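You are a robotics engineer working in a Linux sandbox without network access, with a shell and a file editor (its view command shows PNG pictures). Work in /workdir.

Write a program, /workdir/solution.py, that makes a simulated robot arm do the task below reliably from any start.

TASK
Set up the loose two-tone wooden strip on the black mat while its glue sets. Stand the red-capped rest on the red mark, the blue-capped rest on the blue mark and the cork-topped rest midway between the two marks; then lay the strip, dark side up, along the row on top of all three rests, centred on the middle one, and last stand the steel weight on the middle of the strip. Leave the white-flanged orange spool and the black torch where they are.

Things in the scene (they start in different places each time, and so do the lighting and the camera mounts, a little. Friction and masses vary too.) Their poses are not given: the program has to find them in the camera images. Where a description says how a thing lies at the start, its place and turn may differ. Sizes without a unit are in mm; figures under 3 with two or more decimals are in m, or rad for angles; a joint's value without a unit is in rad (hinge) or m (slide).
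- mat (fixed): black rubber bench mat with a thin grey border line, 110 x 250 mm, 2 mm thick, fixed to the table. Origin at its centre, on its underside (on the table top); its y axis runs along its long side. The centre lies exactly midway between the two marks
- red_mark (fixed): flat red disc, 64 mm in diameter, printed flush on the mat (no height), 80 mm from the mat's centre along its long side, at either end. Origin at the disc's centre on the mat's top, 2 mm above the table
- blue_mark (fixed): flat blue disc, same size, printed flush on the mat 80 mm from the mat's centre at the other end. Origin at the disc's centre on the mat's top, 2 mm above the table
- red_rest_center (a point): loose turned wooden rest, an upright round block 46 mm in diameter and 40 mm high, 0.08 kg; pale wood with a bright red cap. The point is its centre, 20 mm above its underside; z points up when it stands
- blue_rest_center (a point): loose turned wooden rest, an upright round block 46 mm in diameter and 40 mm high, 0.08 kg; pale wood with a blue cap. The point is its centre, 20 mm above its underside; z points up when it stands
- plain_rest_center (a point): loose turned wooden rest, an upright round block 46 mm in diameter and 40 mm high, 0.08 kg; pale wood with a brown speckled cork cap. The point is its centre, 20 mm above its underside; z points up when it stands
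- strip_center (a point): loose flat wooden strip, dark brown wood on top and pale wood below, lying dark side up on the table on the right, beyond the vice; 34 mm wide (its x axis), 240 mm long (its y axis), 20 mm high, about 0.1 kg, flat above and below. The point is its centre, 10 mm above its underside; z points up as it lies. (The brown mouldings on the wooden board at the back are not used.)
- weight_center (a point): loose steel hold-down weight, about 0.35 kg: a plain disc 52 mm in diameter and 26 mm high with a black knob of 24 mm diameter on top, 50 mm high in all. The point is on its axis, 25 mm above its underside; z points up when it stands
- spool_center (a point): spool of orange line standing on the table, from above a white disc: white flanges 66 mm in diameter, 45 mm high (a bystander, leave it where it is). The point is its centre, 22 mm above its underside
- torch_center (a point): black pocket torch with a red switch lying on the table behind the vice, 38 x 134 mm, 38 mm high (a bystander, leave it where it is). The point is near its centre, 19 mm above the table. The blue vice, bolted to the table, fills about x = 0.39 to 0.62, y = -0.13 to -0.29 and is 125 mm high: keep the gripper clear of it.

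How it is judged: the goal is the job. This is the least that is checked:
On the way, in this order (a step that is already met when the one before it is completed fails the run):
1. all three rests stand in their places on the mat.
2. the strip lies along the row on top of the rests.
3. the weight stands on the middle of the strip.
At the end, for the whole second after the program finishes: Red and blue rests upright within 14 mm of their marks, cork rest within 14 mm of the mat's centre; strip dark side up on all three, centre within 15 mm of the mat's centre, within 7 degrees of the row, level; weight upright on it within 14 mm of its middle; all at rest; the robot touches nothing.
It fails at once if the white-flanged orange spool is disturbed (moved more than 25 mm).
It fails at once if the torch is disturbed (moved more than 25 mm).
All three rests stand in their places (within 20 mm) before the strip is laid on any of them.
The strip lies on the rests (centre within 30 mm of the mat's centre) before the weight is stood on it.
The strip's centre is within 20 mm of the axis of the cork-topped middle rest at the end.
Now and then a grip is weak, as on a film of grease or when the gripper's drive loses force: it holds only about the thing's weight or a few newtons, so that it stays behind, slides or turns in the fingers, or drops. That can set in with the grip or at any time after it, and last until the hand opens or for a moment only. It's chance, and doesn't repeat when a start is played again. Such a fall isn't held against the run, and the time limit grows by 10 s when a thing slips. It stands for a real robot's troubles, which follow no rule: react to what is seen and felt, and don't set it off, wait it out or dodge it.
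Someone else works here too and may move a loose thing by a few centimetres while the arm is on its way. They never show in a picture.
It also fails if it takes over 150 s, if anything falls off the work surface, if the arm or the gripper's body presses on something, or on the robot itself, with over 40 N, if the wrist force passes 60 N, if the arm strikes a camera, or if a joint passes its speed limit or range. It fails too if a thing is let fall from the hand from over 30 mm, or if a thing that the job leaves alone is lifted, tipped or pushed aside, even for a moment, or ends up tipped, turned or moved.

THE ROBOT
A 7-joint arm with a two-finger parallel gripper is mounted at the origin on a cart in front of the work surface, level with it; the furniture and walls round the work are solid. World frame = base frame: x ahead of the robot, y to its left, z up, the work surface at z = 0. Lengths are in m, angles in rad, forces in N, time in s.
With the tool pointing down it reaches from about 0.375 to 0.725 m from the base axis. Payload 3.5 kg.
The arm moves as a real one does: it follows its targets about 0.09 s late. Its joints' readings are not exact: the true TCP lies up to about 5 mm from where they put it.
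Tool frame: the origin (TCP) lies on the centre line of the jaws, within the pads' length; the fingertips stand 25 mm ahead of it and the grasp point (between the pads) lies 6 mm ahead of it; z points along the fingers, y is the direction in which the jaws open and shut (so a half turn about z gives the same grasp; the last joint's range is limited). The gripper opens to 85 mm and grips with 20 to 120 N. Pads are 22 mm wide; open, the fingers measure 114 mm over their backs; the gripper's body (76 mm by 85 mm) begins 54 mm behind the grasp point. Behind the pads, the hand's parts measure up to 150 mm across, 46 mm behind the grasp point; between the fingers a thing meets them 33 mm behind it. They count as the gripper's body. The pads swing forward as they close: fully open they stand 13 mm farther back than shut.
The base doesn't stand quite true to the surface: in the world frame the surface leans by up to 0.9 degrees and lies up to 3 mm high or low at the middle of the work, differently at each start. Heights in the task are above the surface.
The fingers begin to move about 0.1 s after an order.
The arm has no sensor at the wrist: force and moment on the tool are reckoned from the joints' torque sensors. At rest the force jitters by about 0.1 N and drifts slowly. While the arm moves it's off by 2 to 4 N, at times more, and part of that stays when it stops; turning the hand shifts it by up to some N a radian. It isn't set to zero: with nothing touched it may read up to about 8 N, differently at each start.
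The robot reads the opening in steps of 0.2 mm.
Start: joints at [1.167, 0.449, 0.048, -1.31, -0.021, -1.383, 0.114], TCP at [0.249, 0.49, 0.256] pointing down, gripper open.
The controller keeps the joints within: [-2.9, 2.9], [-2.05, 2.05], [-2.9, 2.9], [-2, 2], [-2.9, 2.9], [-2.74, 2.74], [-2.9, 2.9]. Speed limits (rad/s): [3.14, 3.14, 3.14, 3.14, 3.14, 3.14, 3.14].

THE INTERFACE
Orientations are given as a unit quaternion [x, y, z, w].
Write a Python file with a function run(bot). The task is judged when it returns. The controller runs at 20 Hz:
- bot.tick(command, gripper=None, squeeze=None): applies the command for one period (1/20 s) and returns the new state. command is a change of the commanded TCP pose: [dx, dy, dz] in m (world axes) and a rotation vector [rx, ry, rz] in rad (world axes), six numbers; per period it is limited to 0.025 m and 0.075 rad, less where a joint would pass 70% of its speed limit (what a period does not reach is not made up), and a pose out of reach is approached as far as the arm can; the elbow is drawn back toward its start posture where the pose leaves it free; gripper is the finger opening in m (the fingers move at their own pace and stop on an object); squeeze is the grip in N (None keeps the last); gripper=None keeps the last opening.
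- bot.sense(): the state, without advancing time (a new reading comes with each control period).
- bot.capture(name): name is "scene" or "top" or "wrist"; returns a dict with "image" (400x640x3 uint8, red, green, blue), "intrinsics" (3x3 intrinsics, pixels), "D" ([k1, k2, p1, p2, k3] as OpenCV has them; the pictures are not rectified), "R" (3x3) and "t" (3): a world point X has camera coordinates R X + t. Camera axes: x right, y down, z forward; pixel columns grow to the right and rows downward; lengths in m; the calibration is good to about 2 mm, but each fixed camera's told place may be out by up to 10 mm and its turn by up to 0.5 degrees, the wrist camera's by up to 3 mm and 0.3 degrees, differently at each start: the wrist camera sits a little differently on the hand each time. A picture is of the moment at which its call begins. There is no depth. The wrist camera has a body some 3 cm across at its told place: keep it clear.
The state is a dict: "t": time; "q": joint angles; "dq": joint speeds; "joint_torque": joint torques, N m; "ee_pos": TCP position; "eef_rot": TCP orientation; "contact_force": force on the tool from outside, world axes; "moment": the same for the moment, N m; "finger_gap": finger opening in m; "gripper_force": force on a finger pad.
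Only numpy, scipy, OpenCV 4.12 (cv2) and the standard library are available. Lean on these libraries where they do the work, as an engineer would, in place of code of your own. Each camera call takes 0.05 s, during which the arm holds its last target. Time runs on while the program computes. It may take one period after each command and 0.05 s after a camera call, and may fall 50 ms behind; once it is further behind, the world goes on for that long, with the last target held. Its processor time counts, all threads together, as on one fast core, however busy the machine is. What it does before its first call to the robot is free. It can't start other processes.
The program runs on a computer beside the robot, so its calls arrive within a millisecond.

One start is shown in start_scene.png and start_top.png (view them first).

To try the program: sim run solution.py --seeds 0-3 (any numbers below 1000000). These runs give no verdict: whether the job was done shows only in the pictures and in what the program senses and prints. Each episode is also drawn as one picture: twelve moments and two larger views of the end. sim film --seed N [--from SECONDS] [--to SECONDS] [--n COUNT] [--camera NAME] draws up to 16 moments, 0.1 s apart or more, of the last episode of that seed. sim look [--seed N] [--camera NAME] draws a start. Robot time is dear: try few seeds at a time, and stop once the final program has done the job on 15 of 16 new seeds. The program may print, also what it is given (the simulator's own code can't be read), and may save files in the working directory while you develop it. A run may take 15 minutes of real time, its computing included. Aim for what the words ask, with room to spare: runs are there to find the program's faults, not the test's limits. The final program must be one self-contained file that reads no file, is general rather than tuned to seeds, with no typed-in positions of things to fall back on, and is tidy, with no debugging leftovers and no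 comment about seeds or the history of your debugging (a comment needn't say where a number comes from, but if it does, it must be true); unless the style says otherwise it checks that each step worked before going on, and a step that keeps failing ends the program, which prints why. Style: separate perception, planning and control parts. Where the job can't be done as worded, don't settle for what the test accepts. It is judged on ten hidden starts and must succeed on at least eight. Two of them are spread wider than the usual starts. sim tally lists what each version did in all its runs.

View /workdir/start_scene.png

View /workdir/start_top.png

```bash
cd /workdir; ls -la; sim --help; nproc; python3 -c "import cv2,scipy;print(cv2.__version__,scipy.__version__)"
```

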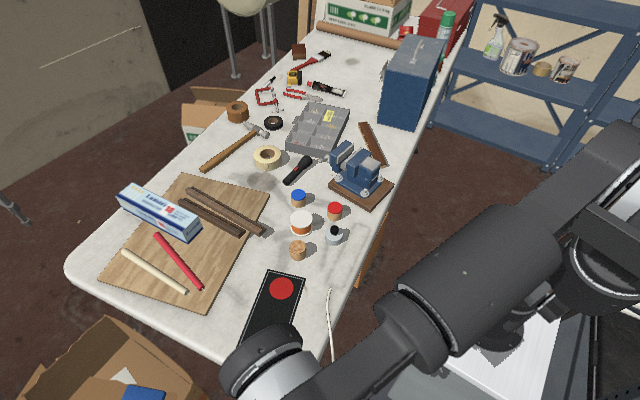

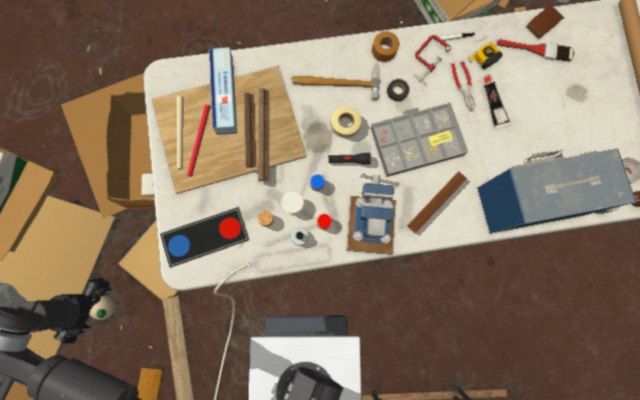

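```text
total 788
drwxr-xr-x  3 agent agent   4096 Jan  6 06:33 .
drwxr-xr-x 23 root  root    4096 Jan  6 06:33 ..
drwxr-xr-x  2 agent agent   4096 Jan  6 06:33 pics
-rw-r--r--  1 agent agent 462730 Jan  1  1970 start_scene.png
-rw-r--r--  1 agent agent 328586 Jan  1  1970 start_top.png
usage: sim [-h] {run,look,film,tally} ...

positional arguments:
  {run,look,film,tally}

options:
  -h, --help            show this help message and exit
4
4.12.0 1.16.1
```

```bash
cd /workdir; sim run --help; sim look --help; sim film --help; for s in 0 1 2 3 4 5; do sim look --seed $s --camera top; done; sim look --seed 0 --camera wrist; ls pics
```

```text
usage: sim run [-h] [--seeds SEEDS] [--film] program

positional arguments:
  program

options:
  -h, --help     show this help message and exit
  --seeds SEEDS
  --film
usage: sim look [-h] [--seed SEED] [--camera CAMERA]

options:
  -h, --help       show this help message and exit
  --seed SEED
  --camera CAMERA
usage: sim film [-h] [--seed SEED] [--from START] [--to STOP] [--n N]
                [--camera CAMERA]

options:
  -h, --help       show this help message and exit
  --seed SEED
  --from START
  --to STOP
  --n N
  --camera CAMERA
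picture: /workdir/pics/look_1.png
picture: /workdir/pics/look_2.png
picture: /workdir/pics/look_3.png
picture: /workdir/pics/look_4.png
picture: /workdir/pics/look_5.png
picture: /workdir/pics/look_6.png
picture: /workdir/pics/look_7.png
look_1.png
look_2.png
look_3.png
look_4.png
look_5.png
look_6.png
look_7.png
```

```bash
cd /workdir; python3 -c "
import cv2,numpy as np
I=[cv2.imread(f'pics/look_{i}.png') for i in range(1,8)]
print([i.shape for i in I])
cv2.imwrite('m.png',np.vstack([np.hstack(I[i:i+2]) for i in (0,2,4)]))"
```

View /workdir/m.png

View /workdir/pics/look_7.png

```text
[(400, 640, 3), (400, 640, 3), (400, 640, 3), (400, 640, 3), (400, 640, 3), (400, 640, 3), (400, 640, 3)]
```

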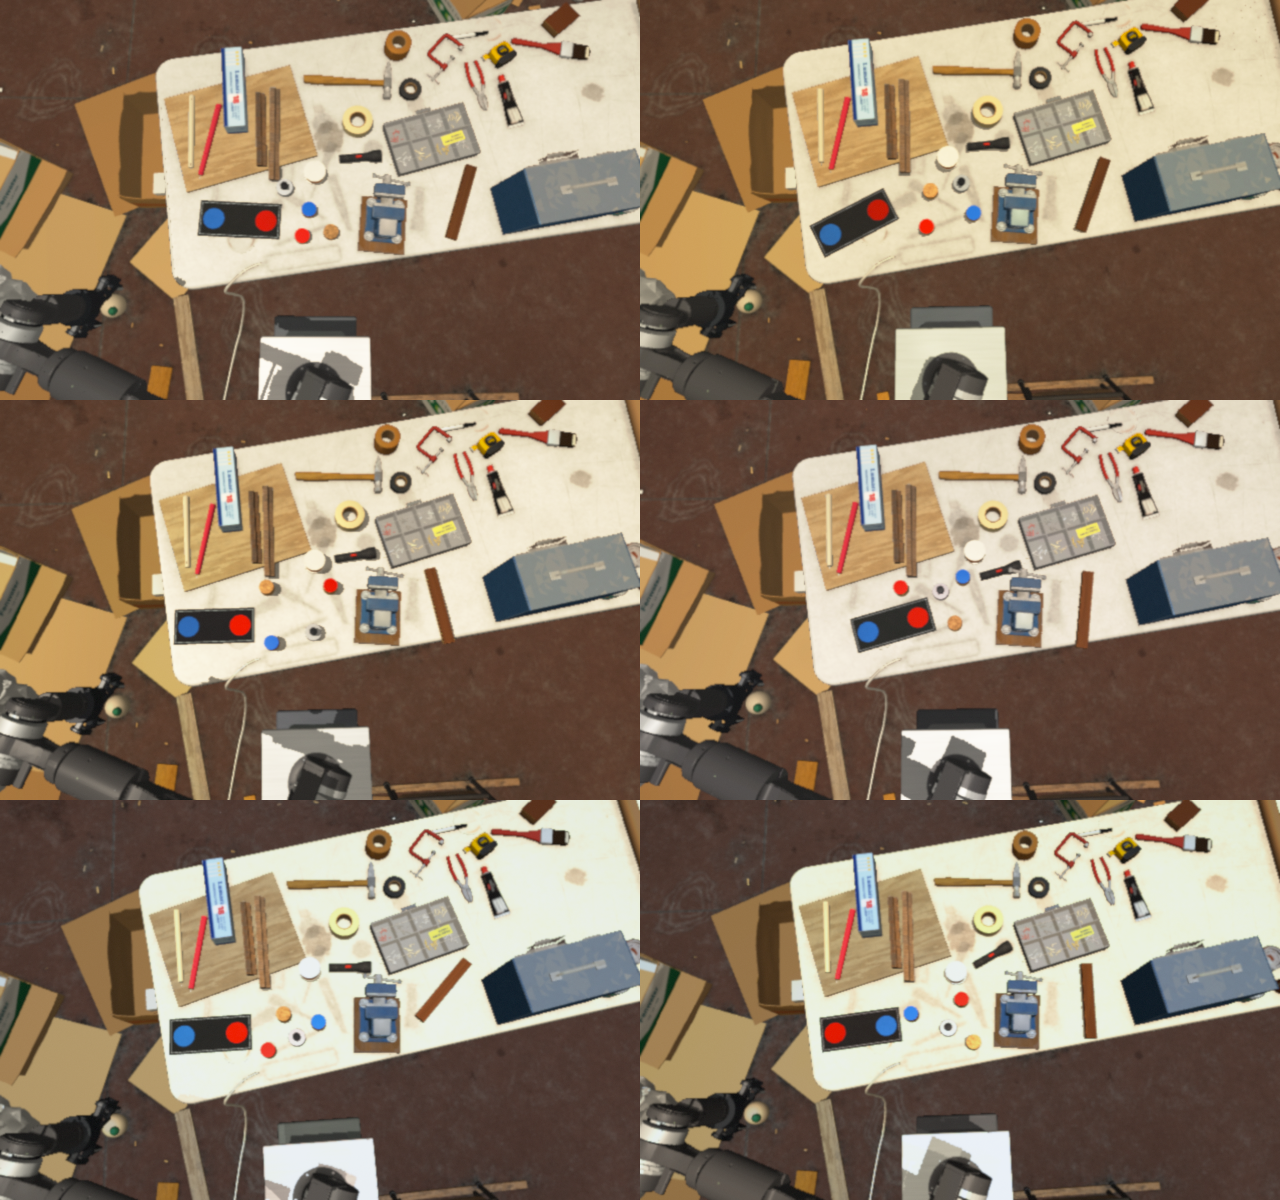

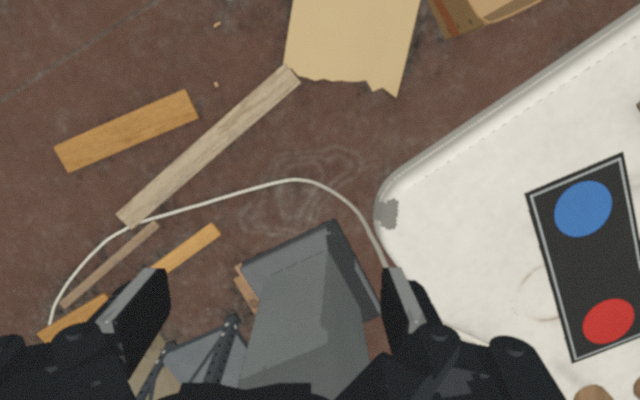

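```bash
cd /workdir; mkdir -p d; cat > p0.py <<'E'
import numpy as np, pickle
from scipy.spatial.transform import Rotation as Ro
def run(bot):
    np.set_printoptions(precision=4,suppress=True)
    s=bot.sense(); print(s)
    R=Ro.from_quat(s['eef_rot']).as_matrix(); print(R)
    o={}
    for n in ('top','scene','wrist'):
        c=bot.capture(n); o[n]=c
        print(n,c['intrinsics'],c['D'],c['R'],-c['R'].T@c['t'],sep='\n')
    print('cam in tool',R.T@(-c['R'].T@c['t']-s['ee_pos']),R.T@c['R'].T)
    pickle.dump(o,open('d/p0.pkl','wb'))
E
sim run p0.py --seeds 0; ls d pics
```

```text
seed 0: ran (1.45 s)
  peaks (forces smoothed over 0.04 s; joint_speed as a share of its limit): {'wrist_N': 0.03, 'joint_speed': 0.0}
  printed:
    {'t': 0.0, 'q': array([ 1.1694,  0.4489,  0.0505, -1.3124, -0.0175, -1.3819,  0.1144]), 'dq': array([-0.0006, -0.0008, -0.0006,  0.0001,  0.0007,  0.0019,  0.0002]), 'joint_torque': array([  0.5336, -43.703 ,  -1.938 ,  14.5676,  -0.9409,  -1.1667,
            -0.1907]), 'ee_pos': array([0.2458, 0.4915, 0.255 ]), 'eef_rot': array([ 0.8515,  0.5243, -0.0019, -0.0015]), 'contact_force': array([ 2.5405,  3.3313, -5.4809]), 'moment': array([ 0.3777, -0.6296, -0.2086]), 'gripper_force': 0.0, 'finger_gap': 0.085424}
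    [[ 0.4502  0.8929 -0.0048]
     [ 0.8929 -0.4502  0.0006]
     [-0.0016 -0.0045 -1.    ]]
    top
    [[439.4562   0.     316.9649]
     [  0.     439.4562 199.4686]
     [  0.       0.       1.    ]]
    [0.0258 0.     0.     0.     0.    ]
    [[-0.0003 -1.     -0.0062]
     [-0.9807  0.0015 -0.1953]
     [ 0.1953  0.006  -0.9807]]
    [ 0.2967 -0.0127  1.3423]
    scene
    [[359.3021   0.     312.5153]
     [  0.     359.3021 201.4029]
     [  0.       0.       1.    ]]
    [0.0134 0.     0.     0.     0.    ]
    [[-0.853  -0.5215 -0.0201]
     [-0.3951  0.6704 -0.628 ]
     [ 0.341  -0.5278 -0.7779]]
    [0.1639 0.5097 0.8517]
    wrist
    [[364.5288   0.     317.0403]
     [  0.     364.5288 197.0524]
     [  0.       0.       1.    ]]
    [-0.0423  0.      0.      0.      0.    ]
    [[ 0.8929 -0.4502 -0.004 ]
     [-0.4282 -0.8521  0.3008]
     [-0.1389 -0.2669 -0.9537]]
    [0.2974 0.5502 0.3707]
    cam in tool [ 0.0755  0.0191 -0.1159] [[ 0.     -0.9541 -0.2993]
     [ 1.     -0.0001  0.0005]
     [-0.0005 -0.2993  0.9541]]
1 run
d:
p0.pkl

pics:
look_1.png
look_2.png
look_3.png
look_4.png
look_5.png
look_6.png
look_7.png
```

```bash
cd /workdir; cat > p1.py <<'E'
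import numpy as np, pickle, time
from scipy.spatial.transform import Rotation as Ro
def down(yaw): return Ro.from_euler('z',yaw)*Ro.from_euler('x',np.pi)
def run(bot):
    np.set_printoptions(precision=4,suppress=True)
    s=bot.sense(); cp=s['ee_pos'].copy(); cr=Ro.from_quat(s['eef_rot'])
    out=[]; tag='%d'%(abs(s['contact_force'][0])*1e4)
    def cap(n):
        c=bot.capture(n); c['name']=n; c['s']=bot.sense(); out.append(c)
    def move(p,yaw):
        nonlocal cp,cr
        d=np.array(p)-cp; r=(down(yaw)*cr.inv()).as_rotvec()
        n=int(max(np.linalg.norm(d)/0.018,np.linalg.norm(r)/0.06)*1.57)+3
        u=np.diff((1-np.cos(np.linspace(0,np.pi,n+1)))/2)
        for k in u: s=bot.tick(np.r_[d*k,r*k])
        cp=np.array(p,float); cr=down(yaw)
        for i in range(7):
            s=bot.tick(np.zeros(6)); 
            if i in(1,3,6): print('   ',(s['ee_pos']-cp)*1e3,(Ro.from_quat(s['eef_rot'])*cr.inv()).as_rotvec(),s['contact_force'])
        print(s['t'],s['q'])
    cap('top');cap('scene')
    for p,y in (([.46,.28,.22],0.1),([.50,.05,.22],0),([.5,-.42,.22],-.2)):
        move(p,y);cap('wrist')
    cap('top');cap('scene')
    pickle.dump(out,open(f'd/a{tag}.pkl','wb')); print(tag)
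E
sim run p1.py --seeds 2-5; ls d
```

```text
seed 2: ran (7.45 s)
  peaks (forces smoothed over 0.04 s; joint_speed as a share of its limit): {'wrist_N': 1.38, 'joint_speed': 0.22}
  printed:
        [ 1.4815 -2.2777  0.8605] [-0.0036 -0.0008 -0.0036] [-2.1532 -2.019  -4.3145]
        [ 1.5221 -0.9697  0.3505] [-0.004  -0.0007 -0.0016] [-2.3339 -2.7735 -5.1375]
        [ 1.045  1.4   -0.15 ] [-0.0046 -0.0009  0.0033] [-1.2102 -3.0627 -5.3756]
    1.9 [ 0.7577  0.497  -0.1643 -1.3633  0.0768 -1.2897  0.4881]
        [ 0.648  -2.5394  0.1939] [-0.0045  0.0002 -0.003 ] [-0.6918 -1.2524 -4.6482]
        [ 1.0501 -1.2285 -0.1706] [-0.0045  0.0007  0.0003] [-0.4774 -2.3876 -4.3064]
        [1.5905 1.6842 0.446 ] [-0.004  -0.0009  0.0054] [-0.0623 -2.3803 -5.116 ]
    3.45 [ 0.3417  0.4154 -0.1817 -1.485   0.0726 -1.2479  0.1467]
        [-0.1022 -1.7304  0.8892] [-0.0053 -0.0004 -0.0016] [-1.8696 -1.286  -4.3876]
        [ 1.1233 -0.6986  0.549 ] [-0.0047  0.0003  0.0008] [-2.2053 -2.1111 -3.7126]
        [ 3.2646  1.497  -0.0464] [-0.0033  0.0013  0.0051] [-2.0989 -1.7771 -3.9327]
    6.0 [-0.6016  0.7565 -0.0186 -0.9106  0.0094 -1.4738 -0.4211]
    2038
seed 3: ran (7.45 s)
  peaks (forces smoothed over 0.04 s; joint_speed as a share of its limit): {'wrist_N': 1.44, 'joint_speed': 0.22}; upsets: ['red_rest was moved 25 mm at 1.2 s']
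  printed:
        [ 0.9734 -2.7642  2.0324] [-0.0037 -0.0008 -0.0029] [-0.3374 -0.0221  0.3859]
        [ 1.0476 -1.535   1.506 ] [-0.0041 -0.0006 -0.001 ] [-0.2374 -1.0145  0.9205]
        [ 1.3869 -0.504   1.1309] [-0.0046 -0.0009  0.001 ] [ 0.5397 -1.7127  0.4992]
    1.9 [ 0.7549  0.4945 -0.1647 -1.3635  0.0766 -1.2919  0.4873]
        [ 0.1367 -2.7608  1.5114] [-0.0045 -0.0001 -0.0017] [ 2.3535 -0.2688  0.5005]
        [ 0.5743 -1.7563  1.1124] [-0.0045  0.0004  0.0009] [ 1.7264 -1.3249  0.2672]
        [ 1.2938 -0.9596  1.6997] [-0.0045 -0.001   0.0021] [ 1.0064 -1.9437 -0.0579]
    3.45 [ 0.338   0.4133 -0.1829 -1.4846  0.0722 -1.2504  0.1453]
        [-0.5335 -2.1193  2.1972] [-0.0054 -0.0003 -0.0007] [2.6762 0.2665 0.5688]
        [ 0.7725 -1.2203  1.868 ] [-0.0051 -0.0001  0.0016] [ 2.1594 -0.7991  0.3464]
        [3.2098 0.6117 1.263 ] [-0.0045 -0.0003  0.0058] [ 1.9397 -0.9301 -0.2409]
    6.0 [-0.6026  0.756  -0.0188 -0.908   0.0095 -1.4748 -0.423 ]
    19087
seed 4: ran (7.45 s)
  peaks (forces smoothed over 0.04 s; joint_speed as a share of its limit): {'wrist_N': 1.1, 'joint_speed': 0.22}
  printed:
        [ 3.1115 -2.6798  2.0126] [-0.0034 -0.0044 -0.007 ] [-6.689   0.8239 -1.7601]
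        [ 3.2427 -1.2643  1.4912] [-0.0036 -0.0046 -0.0049] [-5.7083  0.0405 -1.5193]
        [2.9573 1.0679 1.1255] [-0.0038 -0.0053 -0.0003] [-5.7734 -0.0159 -1.3719]
    1.9 [ 0.7566  0.4968 -0.1652 -1.3604  0.0753 -1.2887  0.4906]
        [ 2.552  -2.6672  1.4283] [-0.0039 -0.0047 -0.0063] [-5.1952  2.8855 -0.6997]
        [ 2.9766 -1.5232  1.0623] [-0.0039 -0.0042 -0.0033] [-4.9157  2.3672 -0.3685]
        [ 3.6645 -0.3526  1.7315] [-0.0039 -0.0058 -0.0015] [-3.6663  1.1653 -0.4721]
    3.45 [ 0.3374  0.4154 -0.1819 -1.4815  0.072  -1.2466  0.1496]
        [ 1.8752 -1.8147  2.1694] [-0.0058 -0.0053 -0.0048] [-5.3235  3.8475 -1.8133]
        [ 2.8921 -1.2149  1.8253] [-0.0053 -0.0051 -0.0032] [-5.21    3.0505 -1.5481]
        [ 3.896  -1.0916  1.3163] [-0.0054 -0.0049 -0.0023] [-5.6713  2.8268 -1.4164]
    6.0 [-0.6058  0.7568 -0.0171 -0.9059  0.0103 -1.4719 -0.4169]
    55838
seed 5: ran (7.45 s)
  peaks (forces smoothed over 0.04 s; joint_speed as a share of its limit): {'wrist_N': 1.07, 'joint_speed': 0.22}
  printed:
        [ 2.4675 -2.1423  1.4628] [ 0.0001 -0.0022 -0.0078] [ 1.0185 -4.9968 -0.0353]
        [ 2.4171 -0.6406  0.941 ] [-0.0002 -0.0022 -0.0054] [ 0.9026 -5.5037  0.1098]
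        [1.7534 2.2726 0.4692] [-0.0002 -0.0022  0.0002] [ 1.89   -5.3971 -1.1143]
    1.9 [ 0.7562  0.4965 -0.1637 -1.3617  0.0795 -1.2882  0.4897]
        [ 1.1824 -2.3318  0.8853] [-0.0008 -0.0002 -0.0072] [ 1.7608 -3.7845 -0.9472]
        [ 1.5174 -0.9012  0.4976] [-0.001   0.0005 -0.0036] [ 1.4373 -4.9006 -0.503 ]
        [2.4011 1.7209 1.0567] [-0.0005 -0.002   0.001 ] [ 1.4334 -5.75   -2.2418]
    3.45 [ 0.3387  0.4155 -0.1806 -1.4824  0.0756 -1.2488  0.1484]
        [ 0.6934 -1.3612  1.5795] [-0.0015 -0.0024 -0.0058] [ 3.0941 -5.2027 -1.0251]
        [ 1.958  -0.2788  1.2388] [-0.001  -0.0017 -0.0033] [ 2.3929 -6.605  -0.4064]
        [4.4132 1.5879 0.6544] [-0.0004 -0.0019  0.0009] [ 2.7944 -4.8966 -0.1651]
    6.0 [-0.6035  0.7577 -0.0161 -0.9057  0.0118 -1.4765 -0.4172]
    1168
seed 2 drawn, picture: /workdir/pics/film_5_2.png
seed 3 drawn, picture: /workdir/pics/film_5_3.png
seed 4 drawn, picture: /workdir/pics/film_5_4.png
seed 5 drawn, picture: /workdir/pics/film_5_5.png
4 run
a1168.pkl
a19087.pkl
a2038.pkl
a55838.pkl
p0.pkl
```

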